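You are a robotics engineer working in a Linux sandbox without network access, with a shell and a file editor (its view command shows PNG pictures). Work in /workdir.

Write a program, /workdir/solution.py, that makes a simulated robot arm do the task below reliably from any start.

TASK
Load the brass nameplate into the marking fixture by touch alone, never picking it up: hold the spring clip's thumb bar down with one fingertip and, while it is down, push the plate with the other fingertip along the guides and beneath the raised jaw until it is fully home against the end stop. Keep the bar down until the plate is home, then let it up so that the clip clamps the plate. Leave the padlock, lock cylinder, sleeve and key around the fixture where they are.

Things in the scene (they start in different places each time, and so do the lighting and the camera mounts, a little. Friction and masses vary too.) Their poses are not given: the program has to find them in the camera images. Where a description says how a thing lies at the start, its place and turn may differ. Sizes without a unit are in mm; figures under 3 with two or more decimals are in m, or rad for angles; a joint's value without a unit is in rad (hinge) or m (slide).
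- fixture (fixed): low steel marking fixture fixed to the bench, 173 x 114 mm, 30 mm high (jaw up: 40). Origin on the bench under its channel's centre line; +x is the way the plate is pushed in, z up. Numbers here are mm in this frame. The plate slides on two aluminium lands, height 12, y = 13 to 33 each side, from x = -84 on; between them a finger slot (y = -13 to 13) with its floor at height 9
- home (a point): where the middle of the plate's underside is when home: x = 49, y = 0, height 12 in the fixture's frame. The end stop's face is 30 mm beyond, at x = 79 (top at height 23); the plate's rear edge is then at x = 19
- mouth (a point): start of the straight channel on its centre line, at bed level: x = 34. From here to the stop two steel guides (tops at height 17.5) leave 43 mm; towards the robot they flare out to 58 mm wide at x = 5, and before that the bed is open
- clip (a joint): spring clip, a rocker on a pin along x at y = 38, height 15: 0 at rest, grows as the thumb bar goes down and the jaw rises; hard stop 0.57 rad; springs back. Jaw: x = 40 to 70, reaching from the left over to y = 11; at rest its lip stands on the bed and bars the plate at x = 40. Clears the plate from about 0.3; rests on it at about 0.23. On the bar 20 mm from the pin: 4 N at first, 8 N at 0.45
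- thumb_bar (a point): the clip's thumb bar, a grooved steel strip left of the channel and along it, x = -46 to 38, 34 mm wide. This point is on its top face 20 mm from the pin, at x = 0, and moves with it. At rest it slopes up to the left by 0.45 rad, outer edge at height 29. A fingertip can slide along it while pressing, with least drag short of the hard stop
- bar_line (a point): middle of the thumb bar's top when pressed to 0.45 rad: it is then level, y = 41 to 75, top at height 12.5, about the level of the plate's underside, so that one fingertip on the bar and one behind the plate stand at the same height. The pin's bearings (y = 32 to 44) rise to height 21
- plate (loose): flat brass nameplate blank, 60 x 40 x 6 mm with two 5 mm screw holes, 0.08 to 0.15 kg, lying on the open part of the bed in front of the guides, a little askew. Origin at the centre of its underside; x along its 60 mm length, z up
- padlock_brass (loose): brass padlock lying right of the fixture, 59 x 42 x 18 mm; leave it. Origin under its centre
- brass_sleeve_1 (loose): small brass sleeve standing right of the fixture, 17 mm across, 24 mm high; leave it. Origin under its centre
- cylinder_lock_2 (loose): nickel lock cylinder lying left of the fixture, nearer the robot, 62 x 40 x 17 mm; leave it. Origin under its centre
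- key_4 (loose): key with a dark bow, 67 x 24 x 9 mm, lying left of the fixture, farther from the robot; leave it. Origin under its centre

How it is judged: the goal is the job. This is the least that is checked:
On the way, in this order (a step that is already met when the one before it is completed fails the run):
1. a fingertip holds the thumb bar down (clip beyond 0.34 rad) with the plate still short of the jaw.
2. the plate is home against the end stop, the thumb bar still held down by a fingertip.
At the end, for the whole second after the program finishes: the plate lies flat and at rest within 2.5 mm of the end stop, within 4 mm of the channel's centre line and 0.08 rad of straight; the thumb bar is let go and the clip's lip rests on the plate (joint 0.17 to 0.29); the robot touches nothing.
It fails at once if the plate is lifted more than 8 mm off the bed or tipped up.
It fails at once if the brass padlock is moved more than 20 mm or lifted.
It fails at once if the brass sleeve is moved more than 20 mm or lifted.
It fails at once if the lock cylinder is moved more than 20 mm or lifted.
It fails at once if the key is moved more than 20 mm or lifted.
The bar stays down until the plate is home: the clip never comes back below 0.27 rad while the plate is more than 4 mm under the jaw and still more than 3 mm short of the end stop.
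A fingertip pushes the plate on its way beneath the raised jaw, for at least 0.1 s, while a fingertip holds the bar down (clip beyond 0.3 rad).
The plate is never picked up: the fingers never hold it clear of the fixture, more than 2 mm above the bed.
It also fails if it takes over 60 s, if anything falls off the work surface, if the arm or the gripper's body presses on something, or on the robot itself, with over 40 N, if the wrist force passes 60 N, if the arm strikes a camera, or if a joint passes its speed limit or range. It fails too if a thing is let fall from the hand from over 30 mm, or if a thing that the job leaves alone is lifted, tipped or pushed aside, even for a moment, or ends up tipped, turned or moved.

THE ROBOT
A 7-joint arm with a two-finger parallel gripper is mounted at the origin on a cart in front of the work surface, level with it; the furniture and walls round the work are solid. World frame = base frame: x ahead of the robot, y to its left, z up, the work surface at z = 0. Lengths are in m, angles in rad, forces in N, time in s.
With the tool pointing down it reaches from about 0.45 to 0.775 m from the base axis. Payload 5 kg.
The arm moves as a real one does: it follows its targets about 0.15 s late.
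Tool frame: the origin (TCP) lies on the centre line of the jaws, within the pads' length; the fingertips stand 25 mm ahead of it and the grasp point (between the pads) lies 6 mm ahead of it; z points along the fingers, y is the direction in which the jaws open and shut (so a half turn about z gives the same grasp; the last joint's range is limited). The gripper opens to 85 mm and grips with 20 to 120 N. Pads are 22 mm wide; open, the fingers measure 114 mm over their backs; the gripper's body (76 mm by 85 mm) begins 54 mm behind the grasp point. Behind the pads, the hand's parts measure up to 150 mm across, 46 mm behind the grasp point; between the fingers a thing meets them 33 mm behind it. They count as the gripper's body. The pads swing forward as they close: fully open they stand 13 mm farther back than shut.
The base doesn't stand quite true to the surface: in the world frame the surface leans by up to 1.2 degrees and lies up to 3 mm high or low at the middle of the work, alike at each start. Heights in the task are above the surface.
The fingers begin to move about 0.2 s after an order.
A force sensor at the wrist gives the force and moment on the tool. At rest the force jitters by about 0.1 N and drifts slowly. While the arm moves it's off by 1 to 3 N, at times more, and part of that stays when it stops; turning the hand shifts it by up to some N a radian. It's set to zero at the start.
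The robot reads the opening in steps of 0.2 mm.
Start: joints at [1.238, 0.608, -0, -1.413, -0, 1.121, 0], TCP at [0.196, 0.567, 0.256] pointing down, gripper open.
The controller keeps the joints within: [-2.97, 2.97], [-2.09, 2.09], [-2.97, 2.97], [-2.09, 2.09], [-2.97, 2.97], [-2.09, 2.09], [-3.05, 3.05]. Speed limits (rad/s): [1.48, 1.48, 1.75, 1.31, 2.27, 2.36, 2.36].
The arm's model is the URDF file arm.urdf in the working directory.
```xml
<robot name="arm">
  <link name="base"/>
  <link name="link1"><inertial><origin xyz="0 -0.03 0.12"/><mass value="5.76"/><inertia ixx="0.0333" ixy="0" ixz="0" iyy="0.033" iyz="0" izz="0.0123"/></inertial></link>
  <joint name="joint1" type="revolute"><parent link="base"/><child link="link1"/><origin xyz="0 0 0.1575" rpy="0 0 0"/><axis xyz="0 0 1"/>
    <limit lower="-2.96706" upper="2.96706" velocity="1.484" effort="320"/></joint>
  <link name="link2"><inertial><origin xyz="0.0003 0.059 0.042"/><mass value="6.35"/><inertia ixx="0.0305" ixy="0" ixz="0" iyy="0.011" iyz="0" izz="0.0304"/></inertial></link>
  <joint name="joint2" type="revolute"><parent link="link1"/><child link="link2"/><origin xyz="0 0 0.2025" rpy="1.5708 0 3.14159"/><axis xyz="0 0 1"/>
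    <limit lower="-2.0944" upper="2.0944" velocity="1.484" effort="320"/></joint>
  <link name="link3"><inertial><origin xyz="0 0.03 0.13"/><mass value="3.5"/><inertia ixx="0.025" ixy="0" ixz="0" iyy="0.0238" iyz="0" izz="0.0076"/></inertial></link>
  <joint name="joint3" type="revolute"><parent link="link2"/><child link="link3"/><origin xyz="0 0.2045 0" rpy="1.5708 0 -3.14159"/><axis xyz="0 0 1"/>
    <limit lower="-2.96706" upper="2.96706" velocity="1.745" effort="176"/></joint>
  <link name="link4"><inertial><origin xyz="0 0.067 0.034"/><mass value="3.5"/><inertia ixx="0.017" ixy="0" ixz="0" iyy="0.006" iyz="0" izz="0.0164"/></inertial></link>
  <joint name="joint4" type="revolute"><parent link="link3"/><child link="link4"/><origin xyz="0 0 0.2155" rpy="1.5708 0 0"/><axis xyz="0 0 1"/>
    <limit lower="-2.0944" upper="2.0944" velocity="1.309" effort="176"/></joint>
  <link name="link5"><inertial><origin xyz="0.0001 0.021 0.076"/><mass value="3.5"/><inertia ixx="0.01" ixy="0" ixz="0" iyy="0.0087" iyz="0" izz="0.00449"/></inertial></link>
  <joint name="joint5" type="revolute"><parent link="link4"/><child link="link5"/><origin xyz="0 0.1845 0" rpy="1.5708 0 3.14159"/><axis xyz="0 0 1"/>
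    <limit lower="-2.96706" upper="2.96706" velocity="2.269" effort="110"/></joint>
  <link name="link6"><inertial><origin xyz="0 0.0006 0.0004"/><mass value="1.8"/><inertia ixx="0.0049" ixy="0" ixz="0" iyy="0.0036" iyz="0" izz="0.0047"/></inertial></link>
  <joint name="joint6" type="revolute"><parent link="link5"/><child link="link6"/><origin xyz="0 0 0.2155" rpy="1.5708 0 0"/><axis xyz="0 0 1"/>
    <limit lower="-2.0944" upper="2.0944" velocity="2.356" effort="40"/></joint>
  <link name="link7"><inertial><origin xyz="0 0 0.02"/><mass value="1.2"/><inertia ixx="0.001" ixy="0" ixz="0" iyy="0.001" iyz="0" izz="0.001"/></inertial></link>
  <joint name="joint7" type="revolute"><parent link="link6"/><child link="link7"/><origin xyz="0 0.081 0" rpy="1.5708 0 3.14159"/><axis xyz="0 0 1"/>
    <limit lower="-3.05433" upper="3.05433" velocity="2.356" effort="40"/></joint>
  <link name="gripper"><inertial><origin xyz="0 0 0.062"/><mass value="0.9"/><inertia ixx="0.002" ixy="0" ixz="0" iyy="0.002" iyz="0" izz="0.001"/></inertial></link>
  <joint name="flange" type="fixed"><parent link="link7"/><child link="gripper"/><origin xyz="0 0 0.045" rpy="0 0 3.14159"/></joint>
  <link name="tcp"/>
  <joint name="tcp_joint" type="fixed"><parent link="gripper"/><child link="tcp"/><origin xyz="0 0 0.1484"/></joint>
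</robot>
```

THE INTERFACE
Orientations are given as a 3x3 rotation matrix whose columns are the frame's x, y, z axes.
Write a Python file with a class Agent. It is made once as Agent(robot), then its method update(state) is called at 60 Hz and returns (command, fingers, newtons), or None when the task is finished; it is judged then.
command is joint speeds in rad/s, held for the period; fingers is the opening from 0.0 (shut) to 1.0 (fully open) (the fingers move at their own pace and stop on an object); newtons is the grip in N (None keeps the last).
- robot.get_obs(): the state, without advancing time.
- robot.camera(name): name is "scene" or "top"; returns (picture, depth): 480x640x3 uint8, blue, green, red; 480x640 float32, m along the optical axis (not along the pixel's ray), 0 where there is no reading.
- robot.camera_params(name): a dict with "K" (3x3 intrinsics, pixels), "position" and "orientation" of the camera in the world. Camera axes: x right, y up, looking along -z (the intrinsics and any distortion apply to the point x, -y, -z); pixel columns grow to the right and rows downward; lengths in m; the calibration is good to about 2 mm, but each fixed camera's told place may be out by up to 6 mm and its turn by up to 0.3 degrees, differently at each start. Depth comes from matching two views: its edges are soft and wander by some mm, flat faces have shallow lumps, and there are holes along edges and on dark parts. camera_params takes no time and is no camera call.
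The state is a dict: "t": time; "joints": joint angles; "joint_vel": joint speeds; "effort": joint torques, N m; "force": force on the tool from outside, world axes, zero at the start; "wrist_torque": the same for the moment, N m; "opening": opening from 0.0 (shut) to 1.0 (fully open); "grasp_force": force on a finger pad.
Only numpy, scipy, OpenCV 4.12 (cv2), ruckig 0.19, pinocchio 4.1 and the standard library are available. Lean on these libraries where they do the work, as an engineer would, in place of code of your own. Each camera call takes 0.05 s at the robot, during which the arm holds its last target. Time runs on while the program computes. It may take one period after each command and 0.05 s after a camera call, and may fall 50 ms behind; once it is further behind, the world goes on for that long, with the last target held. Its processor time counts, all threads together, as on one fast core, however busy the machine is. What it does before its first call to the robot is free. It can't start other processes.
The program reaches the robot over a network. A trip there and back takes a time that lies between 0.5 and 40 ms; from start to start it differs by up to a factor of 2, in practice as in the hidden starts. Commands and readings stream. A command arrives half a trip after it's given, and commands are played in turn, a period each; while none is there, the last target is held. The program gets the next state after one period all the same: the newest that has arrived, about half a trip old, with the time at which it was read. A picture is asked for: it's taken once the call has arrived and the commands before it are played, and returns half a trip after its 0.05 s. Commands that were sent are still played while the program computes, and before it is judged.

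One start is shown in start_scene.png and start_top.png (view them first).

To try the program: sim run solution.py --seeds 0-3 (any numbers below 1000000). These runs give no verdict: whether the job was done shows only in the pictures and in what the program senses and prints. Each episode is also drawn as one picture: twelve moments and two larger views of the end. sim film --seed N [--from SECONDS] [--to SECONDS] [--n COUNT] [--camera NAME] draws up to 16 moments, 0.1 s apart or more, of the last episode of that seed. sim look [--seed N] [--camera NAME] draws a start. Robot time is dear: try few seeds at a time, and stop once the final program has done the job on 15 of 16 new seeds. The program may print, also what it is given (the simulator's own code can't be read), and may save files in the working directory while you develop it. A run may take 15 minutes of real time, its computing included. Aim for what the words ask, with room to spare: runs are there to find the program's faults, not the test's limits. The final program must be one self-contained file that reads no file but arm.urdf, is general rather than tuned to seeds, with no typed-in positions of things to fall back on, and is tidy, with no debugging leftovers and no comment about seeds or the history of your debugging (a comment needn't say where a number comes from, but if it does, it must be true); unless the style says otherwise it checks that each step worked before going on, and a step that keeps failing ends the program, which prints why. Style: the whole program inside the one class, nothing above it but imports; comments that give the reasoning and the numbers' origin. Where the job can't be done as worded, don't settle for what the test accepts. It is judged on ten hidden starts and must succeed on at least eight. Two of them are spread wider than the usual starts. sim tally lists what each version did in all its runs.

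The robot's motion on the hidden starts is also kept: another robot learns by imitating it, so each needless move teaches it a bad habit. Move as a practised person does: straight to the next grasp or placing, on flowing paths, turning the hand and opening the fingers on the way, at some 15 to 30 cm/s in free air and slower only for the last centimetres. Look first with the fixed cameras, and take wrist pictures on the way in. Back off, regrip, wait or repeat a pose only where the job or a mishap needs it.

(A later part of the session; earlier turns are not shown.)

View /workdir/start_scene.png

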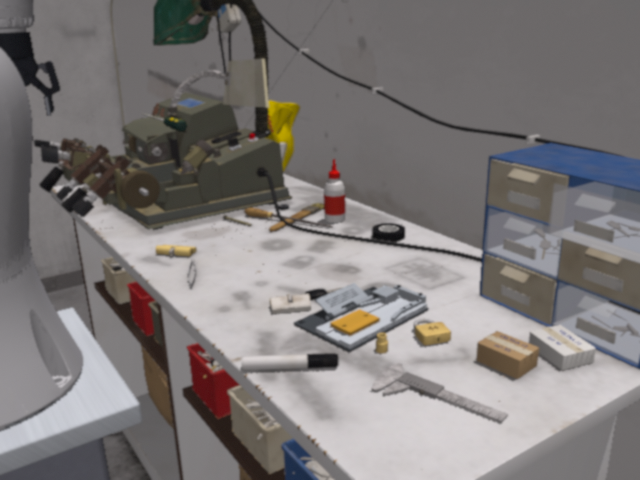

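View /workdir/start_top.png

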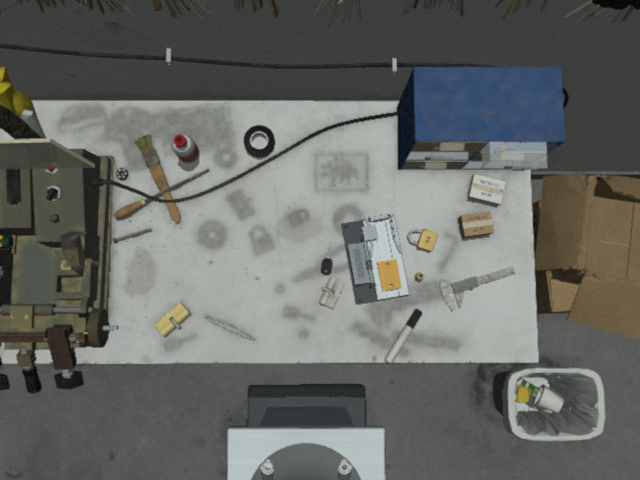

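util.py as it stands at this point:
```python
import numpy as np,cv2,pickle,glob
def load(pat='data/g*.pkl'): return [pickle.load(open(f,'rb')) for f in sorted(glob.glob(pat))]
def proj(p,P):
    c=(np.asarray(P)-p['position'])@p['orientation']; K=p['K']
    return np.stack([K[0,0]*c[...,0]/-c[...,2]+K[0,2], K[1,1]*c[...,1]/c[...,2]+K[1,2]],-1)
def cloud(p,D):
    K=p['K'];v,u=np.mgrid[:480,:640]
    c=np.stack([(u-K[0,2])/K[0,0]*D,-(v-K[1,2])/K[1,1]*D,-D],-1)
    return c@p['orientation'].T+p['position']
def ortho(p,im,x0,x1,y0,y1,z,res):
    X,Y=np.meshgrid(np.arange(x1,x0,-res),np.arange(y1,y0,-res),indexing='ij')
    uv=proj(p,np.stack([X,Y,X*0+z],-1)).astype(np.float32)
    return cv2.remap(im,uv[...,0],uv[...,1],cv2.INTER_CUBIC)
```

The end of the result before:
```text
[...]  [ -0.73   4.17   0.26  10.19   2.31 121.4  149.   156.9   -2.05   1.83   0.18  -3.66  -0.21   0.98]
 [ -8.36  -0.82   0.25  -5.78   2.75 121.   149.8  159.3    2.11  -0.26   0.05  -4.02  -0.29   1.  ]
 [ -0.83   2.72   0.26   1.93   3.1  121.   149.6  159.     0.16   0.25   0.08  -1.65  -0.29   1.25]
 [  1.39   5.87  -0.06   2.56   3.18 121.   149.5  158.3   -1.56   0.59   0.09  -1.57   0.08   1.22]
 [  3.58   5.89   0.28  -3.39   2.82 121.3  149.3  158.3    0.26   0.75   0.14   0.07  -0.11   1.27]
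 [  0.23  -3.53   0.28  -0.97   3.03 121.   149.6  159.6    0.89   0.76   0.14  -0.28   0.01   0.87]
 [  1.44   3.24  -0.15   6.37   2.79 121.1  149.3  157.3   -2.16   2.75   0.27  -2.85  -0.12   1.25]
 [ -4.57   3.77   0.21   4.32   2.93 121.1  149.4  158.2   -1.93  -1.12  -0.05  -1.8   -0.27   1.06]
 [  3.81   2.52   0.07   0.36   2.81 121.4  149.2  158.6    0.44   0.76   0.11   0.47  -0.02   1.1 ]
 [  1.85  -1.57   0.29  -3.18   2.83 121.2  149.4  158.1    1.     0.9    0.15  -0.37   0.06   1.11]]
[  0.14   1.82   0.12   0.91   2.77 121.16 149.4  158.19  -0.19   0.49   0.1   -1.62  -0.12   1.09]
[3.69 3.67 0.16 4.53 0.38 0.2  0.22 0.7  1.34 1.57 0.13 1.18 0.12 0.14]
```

```bash
cd /workdir; cat > solution.py <<'E'
import cv2
import numpy as np
import pinocchio as pin
import ruckig
from scipy.interpolate import BPoly
from scipy.ndimage import map_coordinates
from scipy.optimize import minimize


class Agent:
    class Failed(Exception):
        """A step did not work; the text says why."""

    DT = 1 / 60
    MM = 1e-3

    def __init__(self, robot):
        cv2.setNumThreads(1)
        self.robot = robot
        self.model = pin.buildModelFromUrdf("arm.urdf")
        self.data = self.model.createData()
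        self.tcp = self.model.getFrameId("tcp")

    # ------------------------------------------------------------------ seeing

    @staticmethod
    def turn(angle):
        c, s = np.cos(angle), np.sin(angle)
        return np.array([[c, -s], [s, c]])

    def pixels(self, points, pose, plane):
        """Top-camera (column, row) of points (x, y, height; mm) of a thing at pose (x, y mm, yaw) on a plane."""
        xy = points[..., :2] @ self.turn(pose[2]).T + pose[:2]
        z = xy @ plane[:2] + plane[2] + points[..., 2]
        world = np.concatenate([xy, z[..., None]], axis=-1) * self.MM
        seen = (world - self.camera["position"]) @ self.camera["orientation"] * [1, -1, -1]
        image = seen @ self.camera["K"].T
        return image[..., :2] / image[..., 2:]

    @staticmethod
    def outline(corners, height):
        """Probe pairs every 2 mm along a polyline, 1.5 mm to its left (bright side) and right (dark side)."""
        pairs = []
        for a, b in zip(np.array(corners[:-1], float), np.array(corners[1:], float)):
            length = np.linalg.norm(b - a)
            left = 1.5 * np.array([a[1] - b[1], b[0] - a[0]]) / length
            along = np.linspace(a, b, max(1, round(length / 2)), endpoint=False)
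            pairs.append(np.stack([along + left, along - left]))
        pairs = np.concatenate(pairs, axis=1)
        return np.dstack([pairs, np.full(pairs.shape[:2], height)])

    def fit_outline(self, image, outlines, plane, guesses, steps):
        """Pose that lays the outlines on the image's edges, and the share of them that lies on an edge.

        The best guess is refined along the rows of steps. Contrast counts only logarithmically above 5 grey
        levels, so that a part in the arm's shadow is not outvoted by the shadow's own hard edge.
        """
        probes = np.concatenate(outlines, axis=1)
        steps = np.array(steps, float)

        def contrast(pose):
            uv = self.pixels(probes, pose, plane)
            bright, dark = map_coordinates(image, [uv[..., 1], uv[..., 0]], order=1, mode="nearest")
            return (bright - dark) / 5

        def cost(pose):
            return -np.arcsinh(contrast(pose)).mean()

        guess = min(np.array(guesses, float), key=cost)
        n = len(steps)
        best = minimize(lambda u: cost(guess + u @ steps), np.zeros(n), method="Nelder-Mead",
                        options={"initial_simplex": np.eye(n + 1, n, -1), "xatol": 0.05, "fatol": 1e-3})
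        pose = guess + best.x @ steps
        return pose, np.mean(contrast(pose) > 1)

    def point_cloud(self, depth):
        rows, cols = np.nonzero(depth[::2, ::2])
        rays = np.stack([2 * cols, 2 * rows, np.ones_like(rows)], axis=1) @ np.linalg.inv(self.camera["K"]).T
        seen = rays * [1, -1, -1] * depth[2 * rows, 2 * cols, None]
        return (seen @ self.camera["orientation"].T + self.camera["position"]) / self.MM

    def calibrate(self, grey, depth):
        x, y, z = self.point_cloud(depth).T
        level = np.abs(z) < 30
        on_bench = level & (x > 360) & (x < 800) & (np.abs(y) < 400)
        on_mount = level & (x < 130) & (np.abs(y) < 140) & (np.hypot(x, y) > 135)
        if on_bench.sum() < 1000 or on_mount.sum() < 30:
            raise self.Failed("the top camera gives no depth on the bench or on the arm's mount")
        basis, height = np.c_[x, y, np.ones_like(x)][on_bench], z[on_bench]
        flat = np.ones(len(height), bool)
        for band in (12, 8, 7, 7):
            bench = np.linalg.lstsq(basis[flat], height[flat], rcond=None)[0]
            flat = np.abs(height - basis @ bench) < band
        offset = np.median(z[on_mount])
        self.bench = bench - [0, 0, offset / 2]
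        self.rise = offset / 2

        front, found = self.fit_outline(grey, [self.outline([(0, 300), (0, -450)], 0)], self.bench,
                                        [(d, 0, 0) for d in range(200, 450, 2)], [(1, 0, 0), (0, 0, 0.003)])
        yaw = front[2] if found > 0.7 and abs(front[2]) < np.radians(0.4) else 0.0
        arc = np.linspace(1.05, -1.05, 120)
        foot = self.outline(121.1 * np.c_[np.cos(arc), np.sin(arc)], 0)
        rim = self.outline([(65, -158.3), (149.4, -158.3), (149.4, 158.3), (65, 158.3)], 0)
        shifts = range(-16, 17, 2)
        self.base, found = self.fit_outline(grey, [foot, rim], np.array([0, 0, self.rise]),
                                            [(dx, dy, yaw) for dx in shifts for dy in shifts], np.eye(2, 3))
        self.dbg = [np.degrees(front[2]), front[0], found]
        if found < 0.5:
            raise self.Failed("the arm's mount is not seen in the top picture")

    def find_fixture(self, grey):
        cell = 4
        def grid(x0, x1, y0, y1):
            return np.meshgrid(np.arange(x0, x1, cell), np.arange(y0, y1, cell), indexing="ij")
        x, y = grid(-98, 99, -46, 91)
        sketch = np.full(x.shape, 0.75, np.float32)
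        sketch[(np.abs(x) < 86) & (y > -35) & (y < 79)] = 0.25
        sketch[(np.abs(x) < 84) & (np.abs(y) < 33)] = 0.85
        sketch[(x > -46) & (x < 38) & (y > 41) & (y < 72)] = 0.5
        x, y = grid(-320, 321, -400, 401)
        area = np.dstack([x, y, np.full(x.shape, 10)]).astype(float)
        middle = np.array([600.0, 0.0])
        smooth = cv2.GaussianBlur(grey, (0, 0), 0.8)
        matches = []
        for yaw in np.arange(-0.9, 0.91, 0.06):
            uv = self.pixels(area, np.r_[middle, yaw], self.bench).astype(np.float32)
            view = cv2.remap(smooth, uv, None, cv2.INTER_LINEAR)
            _, likeness, _, (col, row) = cv2.minMaxLoc(cv2.matchTemplate(view, sketch, cv2.TM_CCOEFF_NORMED))
            matches.append((likeness, *(middle + self.turn(yaw) @ (area[row, col, :2] + [98, 46])), yaw))
        likeness, *rough = max(matches)
        edges = [self.outline([(-58, 33), (-84, 33), (-84, -33), (0, -33)], 12),
                 self.outline([(84, 33), (72, 33)], 12),
                 self.outline([(-46, 68), (-46, 50)], 22.5),
                 self.outline([(38, 50), (38, 68)], 22.5),
                 self.outline([(-84, 79), (-50, 79)], 4),
                 self.outline([(42, 79), (86, 79), (86, 36)], 4),
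                 self.outline([(-86, 36), (-86, 79)], 4)]
        guesses = [np.add(rough, (dx, dy, da)) for dx in (-2, 0, 2) for dy in (-2, 0, 2) for da in (-0.03, 0, 0.03)]
        pose, found = self.fit_outline(grey, edges, self.bench, guesses, np.diag([1, 1, 0.01]))
        self.dbg += [likeness, found]
        self.edges = edges
        if likeness < 0.5 or found < 0.6:
            raise self.Failed("the fixture is not seen in the top picture")
        return pose

    def find_plate(self, picture, fixture):
        blue, green, red = cv2.split(picture.astype(np.float32))
        yellow = cv2.GaussianBlur(np.maximum((red + green) / 2 - blue, 0), (0, 0), 0.6)
        x, y = np.mgrid[-100:80, -36:37]
        bed = np.dstack([x, y, np.full(x.shape, 18)]).astype(float)
        view = cv2.remap(yellow, self.pixels(bed, fixture, self.bench).astype(np.float32), None, cv2.INTER_LINEAR)
        _, brass = cv2.threshold(view.astype(np.uint8), 0, 1, cv2.THRESH_OTSU)
        _, _, stats, centres = cv2.connectedComponentsWithStats(brass)
        if len(stats) < 2:
            raise self.Failed("no brass is seen on the fixture's bed")
        col, row = centres[1 + np.argmax(stats[1:, cv2.CC_STAT_AREA])]
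        centre = fixture[:2] + self.turn(fixture[2]) @ (bed[0, 0, :2] + [row, col])
        rim = self.outline([(-30, -20), (30, -20), (30, 20), (-30, 20), (-30, -20)], 18)
        guesses = [(*centre, fixture[2] + askew) for askew in np.arange(-0.4, 0.41, 0.04)]
        pose, found = self.fit_outline(yellow, [rim], self.bench, guesses, np.diag([1, 1, 0.02]))
        self.dbg += [found]
        if found < 0.7:
            raise self.Failed("the plate is not seen on the fixture's bed")
        return np.r_[self.turn(-fixture[2]) @ (pose[:2] - fixture[:2]), pose[2] - fixture[2]]
E
cat > tp.py <<'E'
from util import *
import time
from solution import Agent
ds=load();R=[];out=[];ref=None
for d in ds:
    a=Agent(None);a.camera=d['top_p'];im,D=d['top'][0];t=time.process_time()
    g=cv2.GaussianBlur(im.astype(np.float32).mean(2),(0,0),.6)
    a.calibrate(g,D);t1=time.process_time();f=a.find_fixture(g);t2=time.process_time();p=a.find_plate(im,f);t3=time.process_time()
    X,Y=np.meshgrid(np.arange(800,300,-1.),np.arange(360,-500,-1.),indexing='ij')
    O=cv2.remap(g,a.pixels(np.dstack([X,Y,0*X]),a.base,a.bench).astype(np.float32),None,cv2.INTER_CUBIC)
    O=cv2.GaussianBlur(O,(0,0),1.5)-cv2.GaussianBlur(O,(0,0),8)
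    if ref is None:ref=O
    M=np.array([[1,0,0],[0,1,0]],np.float32);mask=((abs(X-550)>130)|(abs(Y+20)>240))&(Y>-470)&~((X>680)&(Y<-130))
    _,M=cv2.findTransformECC(ref,O,M,cv2.MOTION_EUCLIDEAN,(3,60,1e-5),mask.astype(np.uint8),1)
    e=M@[400,280,1]-[400,280]
    R.append([*a.base[:2],*a.dbg,*f,*p,-e[1],-e[0],t1-t,t2-t1,t3-t2])
    X,Y=np.meshgrid(np.arange(100,-100,-.5),np.arange(110,-70,-.5),indexing='ij')
    v=cv2.remap(im,a.pixels(np.dstack([X,Y,0*X+15]),f,a.bench).astype(np.float32),None,cv2.INTER_CUBIC)
    for P in np.concatenate(a.edges,1).mean(0)[::2]: cv2.circle(v,(int(round((110-P[1])*2)),int(round((100-P[0])*2))),0,(0,0,255))
    for c in[(30,20),(30,-20),(-30,20),(-30,-20)]:
        P=a.turn(p[2])@c+p[:2];cv2.circle(v,(int(round((110-P[1])*2)),int(round((100-P[0])*2))),2,(255,0,0))
    out.append(v)
np.set_printoptions(precision=2,suppress=True,linewidth=220);R=np.array(R);print(R);print(R.mean(0));print(R.std(0))
cv2.imwrite('t.png',np.vstack([np.hstack(out[k:k+5]) for k in range(0,20,5)]))
E
OMP_NUM_THREADS=1 python tp.py
```

View /workdir/t.png

```text
[[  -3.64    7.5    -0.03  276.07    1.      0.74    0.99    1.    539.28  -26.06    0.32  -42.76   -1.11   -0.01   -0.      0.      0.27    0.23    0.03]
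 [  -0.8    -6.8     0.06  279.44    0.83    0.77    0.99    1.    503.43  -69.34    0.06  -45.26   -1.15   -0.05    2.02    0.78    0.19    0.27    0.03]
 [   3.64    2.25   -0.24  283.52    1.      0.75    1.      1.    579.14  -77.8    -0.34  -36.23    2.8     0.04    0.34   -0.57    0.23    0.29    0.03]
 [   4.46    3.06   -0.06  284.59    0.92    0.75    1.      1.    517.39  -69.4    -0.29  -39.12    1.38   -0.07    1.09   -1.97    0.25    0.29    0.03]
 [   0.25    1.71   -0.2   279.32    1.      0.78    0.99    1.    549.27  -25.14   -0.15  -45.73   -1.57   -0.07   -0.87   -0.35    0.25    0.32    0.03]
 [  -4.58    4.34   -0.3   274.49    1.      0.78    1.      1.    552.01   39.14   -0.3   -38.96   -1.63   -0.05   -0.57   -0.53    0.24    0.26    0.03]
 [   1.88    5.57   -0.08  282.36    0.93    0.8     1.      1.    499.81  -11.28   -0.29  -34.77   -0.08    0.02    1.21    0.31    0.22    0.24    0.02]
 [  -3.06   -4.73   -0.12  276.48    1.      0.76    0.99    1.    597.67 -114.16   -0.11  -38.73   -4.72    0.06    0.58    0.63    0.24    0.27    0.02]
 [   7.28    4.     -0.15  286.91    1.      0.77    0.99    1.    554.49  -46.67    0.19  -37.67    2.51    0.07    0.52   -0.78    0.25    0.3     0.04]
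 [  -1.06   -1.26   -0.11  278.67    1.      0.76    1.      1.    497.14    0.29    0.2   -35.97   -1.82   -0.02    1.53   -0.52    0.22    0.17    0.02]
 [  -1.68    4.08    0.18  278.03    0.95    0.78    0.99    1.    511.67  -36.1     0.26  -38.76   -0.24    0.04    0.44    0.54    0.14    0.21    0.02]
 [  -7.83   -0.54    0.02  271.92    1.      0.67    1.      1.    494.92  -30.14   -0.33  -44.22    3.05   -0.06    1.55   -0.78    0.15    0.25    0.03]
 [  -0.7     2.87    0.03  278.86    1.      0.74    1.      1.    509.55   15.98   -0.32  -39.47   -3.5    -0.02    0.86    0.04    0.25    0.34    0.03]
 [   1.2     6.16   -0.22  280.2     1.      0.75    0.96    1.    555.34  111.57   -0.23  -41.91   -2.52   -0.06   -0.52   -0.38    0.21    0.28    0.03]
 [   3.8     5.97    0.11  283.68    1.      0.77    1.      1.    522.58  130.37   -0.3   -42.68    1.27    0.01    0.22   -0.01    0.24    0.25    0.02]
 [   0.32   -3.48    0.15  280.12    1.      0.77    0.99    1.    521.38  -88.69   -0.09  -34.55    0.1    -0.02    1.23   -0.31    0.21    0.25    0.03]
 [   0.88    3.39   -0.1   280.17    1.      0.81    1.      1.    505.65 -107.78   -0.24  -40.16   -3.3     0.06   -0.47   -0.03    0.25    0.29    0.03]
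 [  -4.99    3.98   -0.07  274.63    1.      0.79    0.99    1.    508.33 -114.11   -0.09  -43.71   -1.62    0.02   -0.47   -0.87    0.24    0.23    0.02]
 [   3.74    2.64   -0.12  283.82    1.      0.75    1.      1.    464.92  -64.5    -0.17  -45.32    3.01   -0.08    1.08    0.1     0.23    0.28    0.03]
 [   2.1    -1.39    0.15  281.87    1.      0.8     0.99    1.    533.62  109.11   -0.19  -42.92    2.37    0.06    0.93   -0.24    0.22    0.31    0.03]]
[  0.06   1.97  -0.06 279.76   0.98   0.76   1.     1.   525.88 -23.74  -0.12 -40.44  -0.34  -0.01   0.54  -0.25   0.22   0.27   0.03]
[ 3.6   3.74  0.13  3.72  0.04  0.03  0.01  0.   30.92 71.79  0.21  3.48  2.29  0.05  0.8   0.61  0.03  0.04  0.  ]
```

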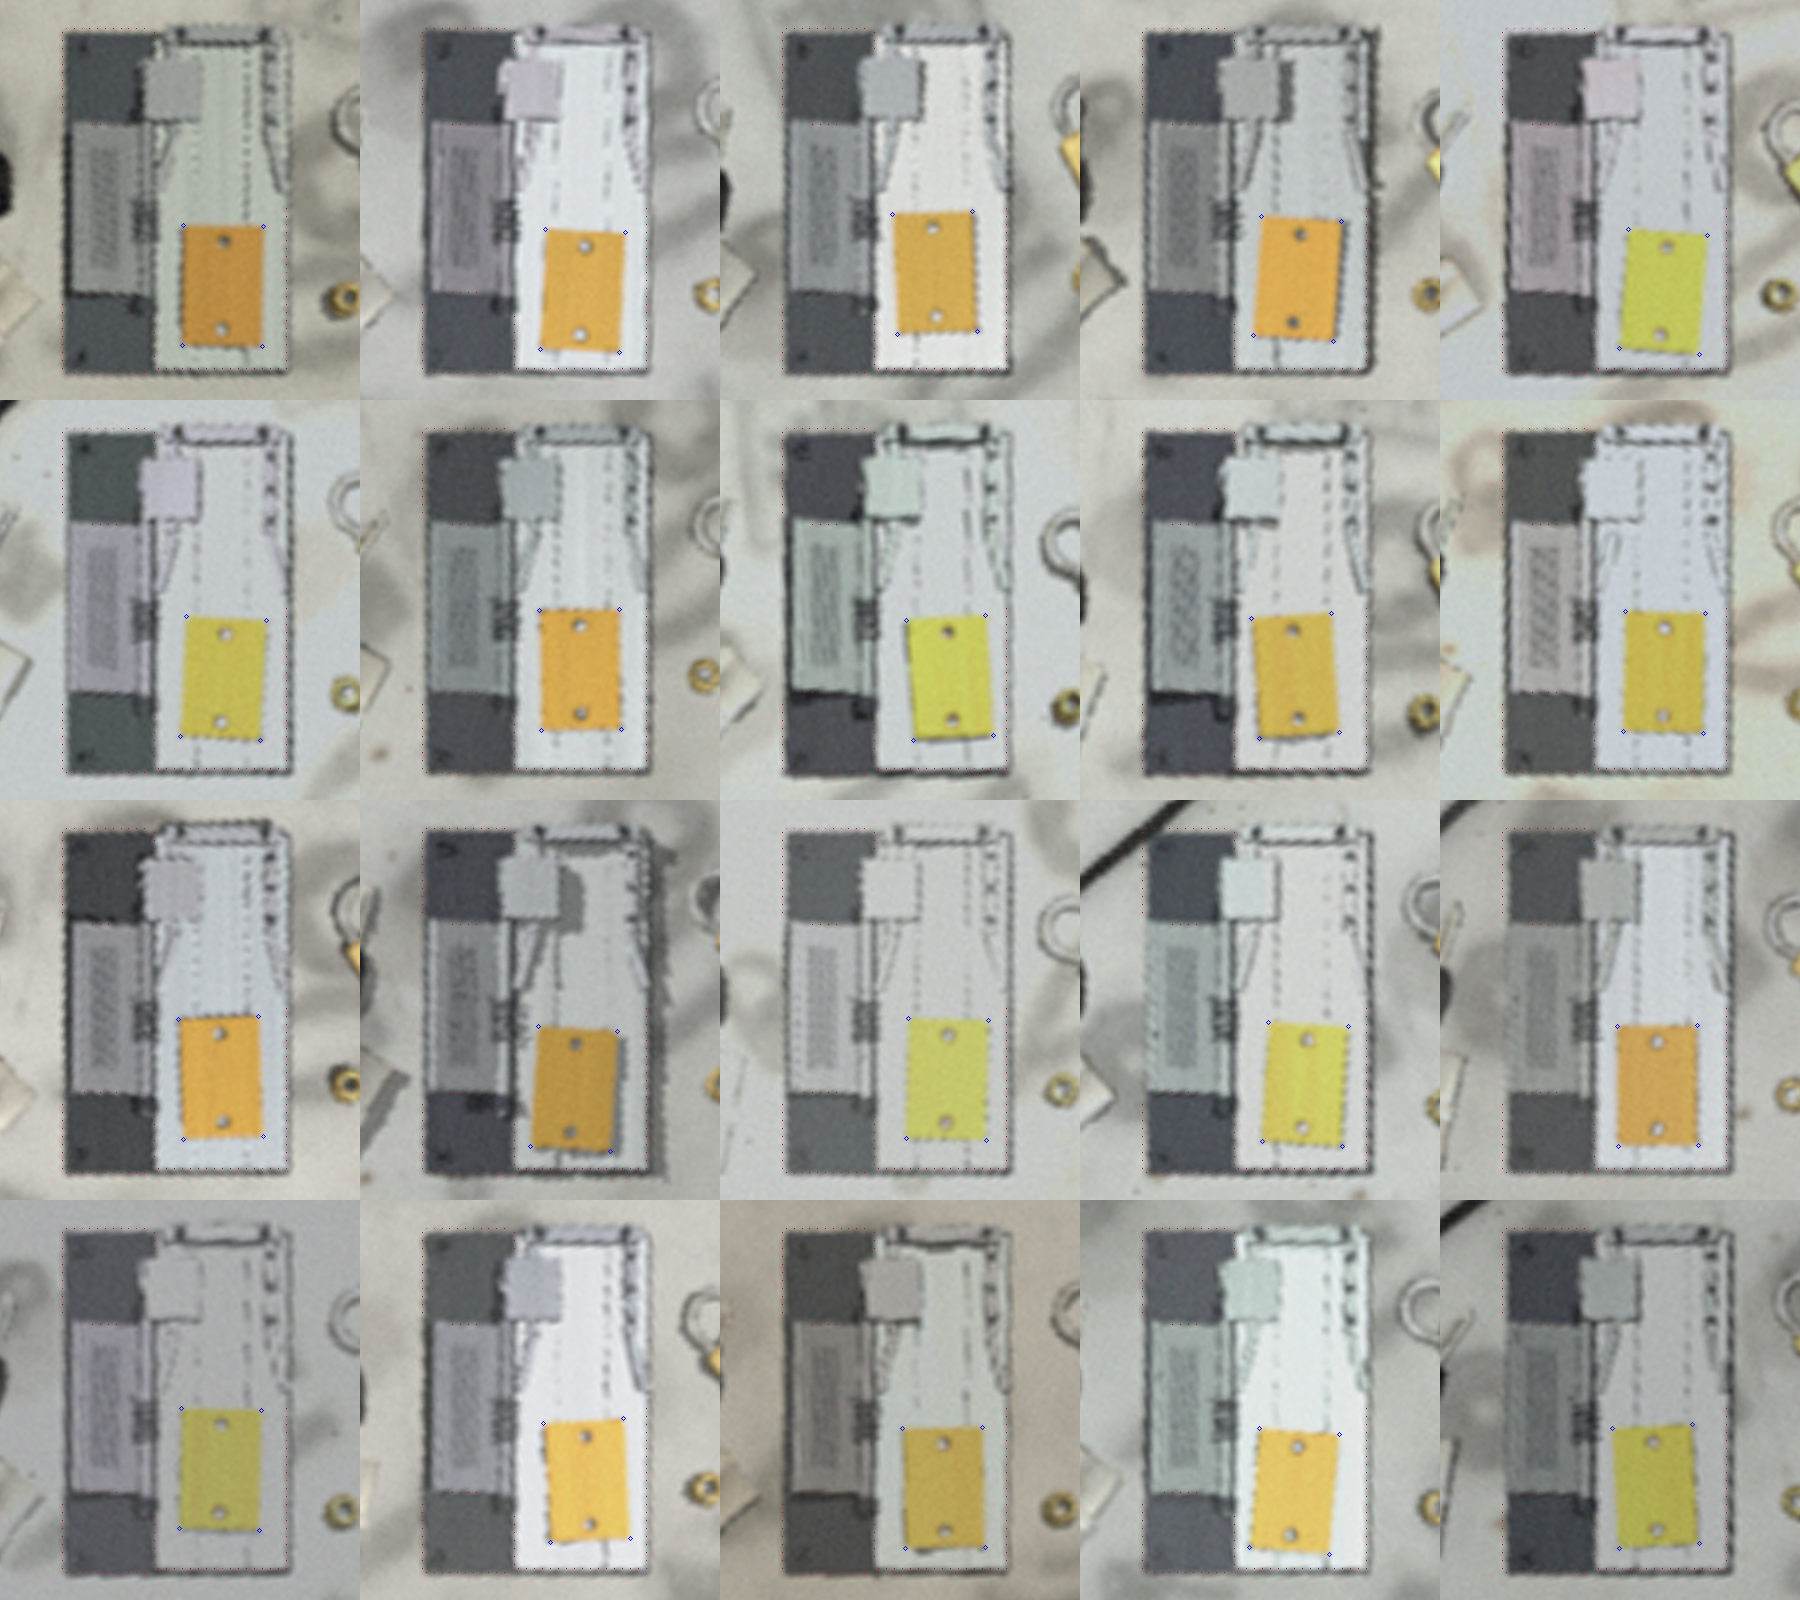

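```bash
cd /workdir; python - <<'E'
s=open('solution.py').read()
import re
s=re.sub(r'\n +self\.dbg \+?= .*','',s); s=s.replace("        self.edges = edges\n","")
s=s.replace('''getFrameId("tcp")
''','''getFrameId("tcp")
        self.forces = []
        self.steps = self.job()

    def update(self, state):
        self.state = state
        self.forces.append(state["force"])
        try:
            return next(self.steps, None)
        except self.Failed as reason:
            print("Stopped:", reason)
            return None
''')
s=s.replace("    MM = 1e-3\n","""    MM = 1e-3
    HOME = 19.0
    BAR_EDGE = (72.4, 28.9)
    PRESSED = 13.5
    TOUCH_SPEED = 35.0
    WRIST = 0.2744
""")
s+='''
    def look(self):
        self.camera = self.robot.camera_params("top")
        picture, depth = self.robot.camera("top")
        grey = cv2.GaussianBlur(picture.astype(np.float32).mean(axis=2), (0, 0), 0.6)
        self.calibrate(grey, depth)
        fixture = self.find_fixture(grey)
        self.plate = self.find_plate(picture, fixture)
        origin = np.r_[self.turn(-self.base[2]) @ (fixture[:2] - self.base[:2]),
                       self.bench @ [*fixture[:2], 1] - self.rise]
        lean = pin.rpy.rpyToMatrix(self.bench[1], -self.bench[0], 0)
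        self.frame = pin.SE3(lean @ pin.rpy.rpyToMatrix(0, 0, fixture[2] - self.base[2]), origin * self.MM)

    # ---------------------------------------------------------------- planning

    def plan(self):
        x, y, askew = self.plate
        rear_x, rear_y = x - 30 * np.cos(askew), y - 30 * np.sin(askew)
        run = max(-26 - rear_x, 20)
        growth = np.exp(run / 47)
        offset = np.clip(30 * (askew * growth / (growth - 1) + rear_y / run), -6, 6)
        self.start = rear_x - 5
        self.push_line = [rear_x, min(rear_x + run, self.HOME - 1), self.HOME], [rear_y + offset, offset, offset / 2]
        first = np.array([self.start, rear_y + offset])
        reach = np.array([max(-27, self.start + 14), 64]) - first
        self.bar_start = first + reach * min(1, 92 / np.linalg.norm(reach))
        for self.lean in np.radians(np.arange(0, 22, 0.5)):
            pose, _ = self.hand(self.start, 0, self.PRESSED)
            if np.hypot(*pose.act(np.array([0, 0, -self.WRIST]))[:2]) > 0.419:
                return
        raise self.Failed("the fixture stands too close to the base for the elbow")

    @staticmethod
    def fingertip(gap):
        return 25 - 57.2 + np.sqrt(57.5 ** 2 - (gap / 2 - 5.5) ** 2)

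    def hand(self, x, side, height):
        done = np.clip((x - self.start) / (self.HOME - self.start), 0, 1)
        pusher = np.array([x, np.interp(x, *self.push_line)])
        bar = self.bar_start + done * ([33, 66] - self.bar_start) + [x - np.clip(x, self.start, self.HOME), 0]
        gap = np.linalg.norm(bar - pusher) - 8
        yaw = np.arctan2(*(pusher - bar)[::-1]) + np.pi / 2 + np.pi
        rotation = pin.rpy.rpyToMatrix(np.pi, self.lean * (1 - done), yaw - np.pi)
        tcp = np.r_[pusher + [0, side], height] - rotation @ [11, gap / 2, self.fingertip(gap)]
        return self.frame * pin.SE3(rotation, tcp * self.MM), gap

    # ------------------------------------------------------------------ moving

    def tool(self, joints):
        pin.framesForwardKinematics(self.model, self.data, joints)
        return self.data.oMf[self.tcp].copy()

    def corner(self):
        gap = 85 * self.state["opening"]
        point = self.tool(self.state["joints"]).act(np.array([11, gap / 2, self.fingertip(gap)]) * self.MM)
        return self.frame.actInv(point) / self.MM

    def force(self, newest, oldest):
        """Mean wrist force in the fixture's axes over the readings from newest to oldest periods ago."""
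        return np.mean(self.forces[-1 - oldest:len(self.forces) - newest], axis=0) @ self.frame.rotation

    def command(self, pose, gap):
        joints = self.joints.copy()
        for _ in range(3):
            error = pin.log6(self.tool(joints).actInv(pose)).vector
            jacobian = pin.computeFrameJacobian(self.model, self.data, joints, self.tcp, pin.LOCAL)
            jacobian[:, 2] = 0
            joints += np.linalg.lstsq(jacobian, error, rcond=None)[0]
        speed = (np.clip(joints, self.model.lowerPositionLimit + 0.01, self.model.upperPositionLimit - 0.01)
                 - self.joints) / self.DT
        speed /= max(1, np.max(np.abs(speed) / (0.9 * self.model.velocityLimit)))
        self.joints = self.joints + speed * self.DT
        return speed, gap / 85, 120

    def profile(self, motion, goal, speed, end_velocity, acceleration):
        n = len(goal)
        motion.target_position, motion.target_velocity = list(goal), list(end_velocity)
        motion.max_velocity = [speed] * n
        motion.max_acceleration, motion.max_jerk = [acceleration] * n, [8 * acceleration] * n
        generator, output = ruckig.Ruckig(n, self.DT), ruckig.OutputParameter(n)
        result = ruckig.Result.Working
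        while result == ruckig.Result.Working:
            result = generator.update(motion, output)
            output.pass_to_input(motion)
            yield output.new_position

    def approach(self, height):
        first, (last, gap) = self.tool(self.joints), self.hand(self.start, 0, height)
        to_wrist = np.array([0, 0, -self.WRIST])
        a, b = ([np.arctan2(p[1], p[0]), np.hypot(p[0], p[1]), p[2]] for p in (first.act(to_wrist), last.act(to_wrist)))
        controls = [a, [(a[0] + b[0]) / 2, b[1], a[2]], [b[0], b[1], b[2] + 0.12], [b[0], b[1], b[2] + 0.05], b]
        u = np.linspace(0, 1, 400)
        curve = BPoly(np.array(controls)[:, None], [0, 1])

        def wrist(t):
            azimuth, radius, z = curve(t).T
            return np.array([radius * np.cos(azimuth), radius * np.sin(azimuth), z]).T

        length = np.r_[0, np.cumsum(np.linalg.norm(np.diff(wrist(u), axis=0), axis=1))] / self.MM
        twist = pin.log3(first.rotation.T @ last.rotation)
        motion = ruckig.InputParameter(1)
        motion.current_position = [0.0]
        for (along,) in self.profile(motion, [length[-1]], 300, [self.TOUCH_SPEED], 500):
            share = min(1, along / (length[-1] - 40))
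            rotation = first.rotation @ pin.exp3(twist * np.sin(share * np.pi / 2))
            yield self.command(pin.SE3(rotation, wrist(np.interp(along, length, u)) - rotation @ to_wrist), gap)
        self.motion = ruckig.InputParameter(3)
        self.motion.current_position = [self.start, 0, height]
        self.motion.current_velocity = [0, 0, -self.TOUCH_SPEED]

    def glide(self, goal, speed, end_velocity=(0, 0, 0), until=lambda: False, acceleration=400):
        for position in self.profile(self.motion, goal, speed, end_velocity, acceleration):
            yield self.command(*self.hand(*position))
            if until():
                return True
        return False

    def hold(self, seconds, until=lambda: False):
        for _ in range(round(seconds / self.DT)):
            yield self.command(*self.hand(*self.motion.current_position))
            if until():
                return True
        return False

    def job(self):
        self.joints = self.state["joints"].copy()
        self.look()
        self.plan()
        yield from self.approach(self.BAR_EDGE[1] + 8)
        felt = yield from self.glide([self.start, 0, 16], self.TOUCH_SPEED, [0, 0, -self.TOUCH_SPEED],
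                                     until=lambda: self.corner()[2] < 35 and self.force(0, 1)[2] - self.force(4, 8)[2] > 1.3)
        print("felt", felt, self.corner(), self.plate, np.degrees(self.lean))
        h = self.PRESSED + (self.corner()[2] + 0.7 - self.BAR_EDGE[1] if felt else 0)
        yield from self.glide([self.start, 0, h], self.TOUCH_SPEED)
        yield from self.hold(0.3)
        zero = self.force(0, 3)
        blocked = lambda: (self.force(0, 1) - zero)[0] < -12
        hit = yield from self.glide([self.HOME - 4, 0, h], 35, [8, 0, 0], until=blocked)
        hit = hit or (yield from self.glide([self.HOME + 6, 0, h], 8, until=blocked))
        hit = hit or (yield from self.hold(0.3, until=blocked))
        x = self.corner()[0]
        print("hit", hit, self.corner())
        yield from self.glide([x - 2, 0, h], 40, acceleration=1000)
        yield from self.hold(0.2)
        yield from self.glide([x - 3, 0, 32], 35, [0, 0, 35])
        yield from self.glide([x - 3, 0, 90], 200)
        yield from self.hold(0.3)
'''
open('solution.py','w').write(s)
E
cat > wrap.txt <<'E'

import pickle
_A=Agent
class Agent(_A):
    def update(s,st):
        if not hasattr(s,'log'): s.log=[]
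        c=_A.update(s,st)
        if hasattr(s,'frame'):
            m=list(s.motion.current_position) if hasattr(s,'motion') else [np.nan]*3
            s.log.append([st['t'],*s.corner(),*(st['force']@s.frame.rotation),*m,st['opening']*85,c[1]*85 if c else np.nan,*st['joints'],*s.tool(st['joints']).translation,*(st['wrist_torque']@s.frame.rotation)])
        if c is None:
            k=int(abs(s.camera['position'][0])*1e6)
            print('log',k,'fixture',s.frame.translation.round(3),'plate',s.plate.round(2),'lean',np.degrees(s.lean).round(1))
            pickle.dump(dict(log=np.array(s.log),frame=s.frame.homogeneous,scene=s.robot.camera('scene'),scene_p=s.robot.camera_params('scene')),open('data/r%d.pkl'%k,'wb'))
        return c
E
cat > dry.py <<'E'
from util import *
from solution import Agent
import sys
for d in load():
    class R:
        def camera(s,n): return d[n][0]
        def camera_params(s,n): return d[n+'_p']
    a=Agent(R());a.state=d['st'];a.joints=d['st']['joints'].copy();a.look();a.plan()
    V=[];P=[];Q=[]
    for c in a.approach(37): V.append(c[0]);P.append(a.tool(a.joints).translation);Q.append(a.joints)
    V,P,Q=map(np.array,(V,P,Q));near=(P[:,1]>.27)
    p,g=a.hand(a.start,0,37);e=np.linalg.norm(p.translation-P[-1])
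    print(len(V)/60,(abs(V).max(0)/a.model.velocityLimit).max().round(2),'q4',Q[:,3].min().round(3),'q7',Q[-1,6].round(2),'zmin',P[near,2].min().round(3),'lean',np.degrees(a.lean).round(1),'gap',round(g,1),round(a.hand(19,0,13)[1],1),'err',round(e*1e3,2),'v',(np.linalg.norm(np.diff(P,axis=0),axis=1).max()*60).round(2),np.round(a.push_line[1],1))
E
python dry.py; python -c "import matplotlib; print(matplotlib.__version__)"
```

```text
3.183333333333333 0.39 q4 -1.91 q7 0.25 zmin 0.225 lean 0.0 gap 75.1 60.0 err 0.0 v 0.3 [-1.8 -1.  -0.5]
3.183333333333333 0.41 q4 -2.01 q7 0.51 zmin 0.227 lean 0.0 gap 76.6 60.5 err 0.0 v 0.3 [-1.8 -2.  -1. ]
3.3 0.36 q4 -1.726 q7 0.91 zmin 0.22 lean 0.0 gap 65.8 57.8 err 0.0 v 0.3 [4.9 3.3 1.7]
3.1666666666666665 0.4 q4 -1.938 q7 0.84 zmin 0.226 lean 0.0 gap 69.5 60.0 err 0.0 v 0.3 [ 2.4 -1.  -0.5]
3.0833333333333335 0.38 q4 -1.858 q7 0.82 zmin 0.218 lean 0.0 gap 77.3 60.9 err 0.0 v 0.3 [-2.4 -3.  -1.5]
2.9 0.44 q4 -1.785 q7 1.04 zmin 0.206 lean 0.0 gap 73.6 60.8 err 0.0 v 0.3 [-2.7 -2.6 -1.3]
2.966666666666667 0.41 q4 -1.973 q7 0.89 zmin 0.221 lean 0.0 gap 69.1 59.2 err 0.0 v 0.3 [-0.1  0.5  0.3]
3.5 0.35 q4 -1.678 q7 0.52 zmin 0.222 lean 0.0 gap 77.9 60.2 err 0.0 v 0.3 [-8.1 -1.4 -0.7]
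3.216666666666667 0.39 q4 -1.889 q7 0.37 zmin 0.224 lean 0.0 gap 67.1 57.6 err 0.0 v 0.3 [4.3 3.9 1.9]
2.9833333333333334 0.41 q4 -2.028 q7 0.38 zmin 0.223 lean 0.0 gap 72.3 60.4 err 0.0 v 0.3 [-3.2 -1.9 -0.9]
3.15 0.41 q4 -1.989 q7 0.28 zmin 0.227 lean 0.0 gap 71.6 59.0 err 0.0 v 0.3 [-0.4  0.9  0.5]
3.0 0.45 q4 -1.96 q7 1.06 zmin 0.22 lean 0.0 gap 70.7 59.4 err 0.0 v 0.3 [5.1 0.2 0.1]
2.9 0.44 q4 -1.932 q7 0.99 zmin 0.216 lean 0.0 gap 76.5 60.9 err 0.0 v 0.3 [-5.9 -2.9 -1.5]
2.7 0.49 q4 -1.767 q7 1.12 zmin 0.19 lean 0.0 gap 76.4 61.1 err 0.0 v 0.3 [-4.1 -3.3 -1.6]
2.566666666666667 0.58 q4 -1.831 q7 1.3 zmin 0.187 lean 0.0 gap 72.0 58.9 err 0.0 v 0.3 [2.1 1.1 0.6]
3.2666666666666666 0.4 q4 -1.929 q7 0.54 zmin 0.228 lean 0.0 gap 68.7 59.7 err 0.0 v 0.3 [ 0.2 -0.5 -0.2]
3.316666666666667 0.4 q4 -1.955 q7 0.65 zmin 0.228 lean 0.0 gap 76.6 59.8 err 0.0 v 0.3 [-5.6 -0.6 -0.3]
3.3666666666666667 0.4 q4 -1.945 q7 0.54 zmin 0.23 lean 0.0 gap 76.4 59.7 err 0.0 v 0.3 [-2.7 -0.4 -0.2]
3.1666666666666665 0.43 q4 -2.065 q7 0.66 zmin 0.229 lean 4.5 gap 71.5 59.6 err 0.0 v 0.3 [ 5.  -0.3 -0.2]
2.6333333333333333 0.52 q4 -1.832 q7 1.17 zmin 0.192 lean 0.0 gap 70.8 57.9 err 0.0 v 0.3 [3.8 3.1 1.6]
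Traceback (most recent call last):
  File "<string>", line 1, in <module>
    import matplotlib; print(matplotlib.__version__)
    ^^^^^^^^^^^^^^^^^
ModuleNotFoundError: No module named 'matplotlib'
```

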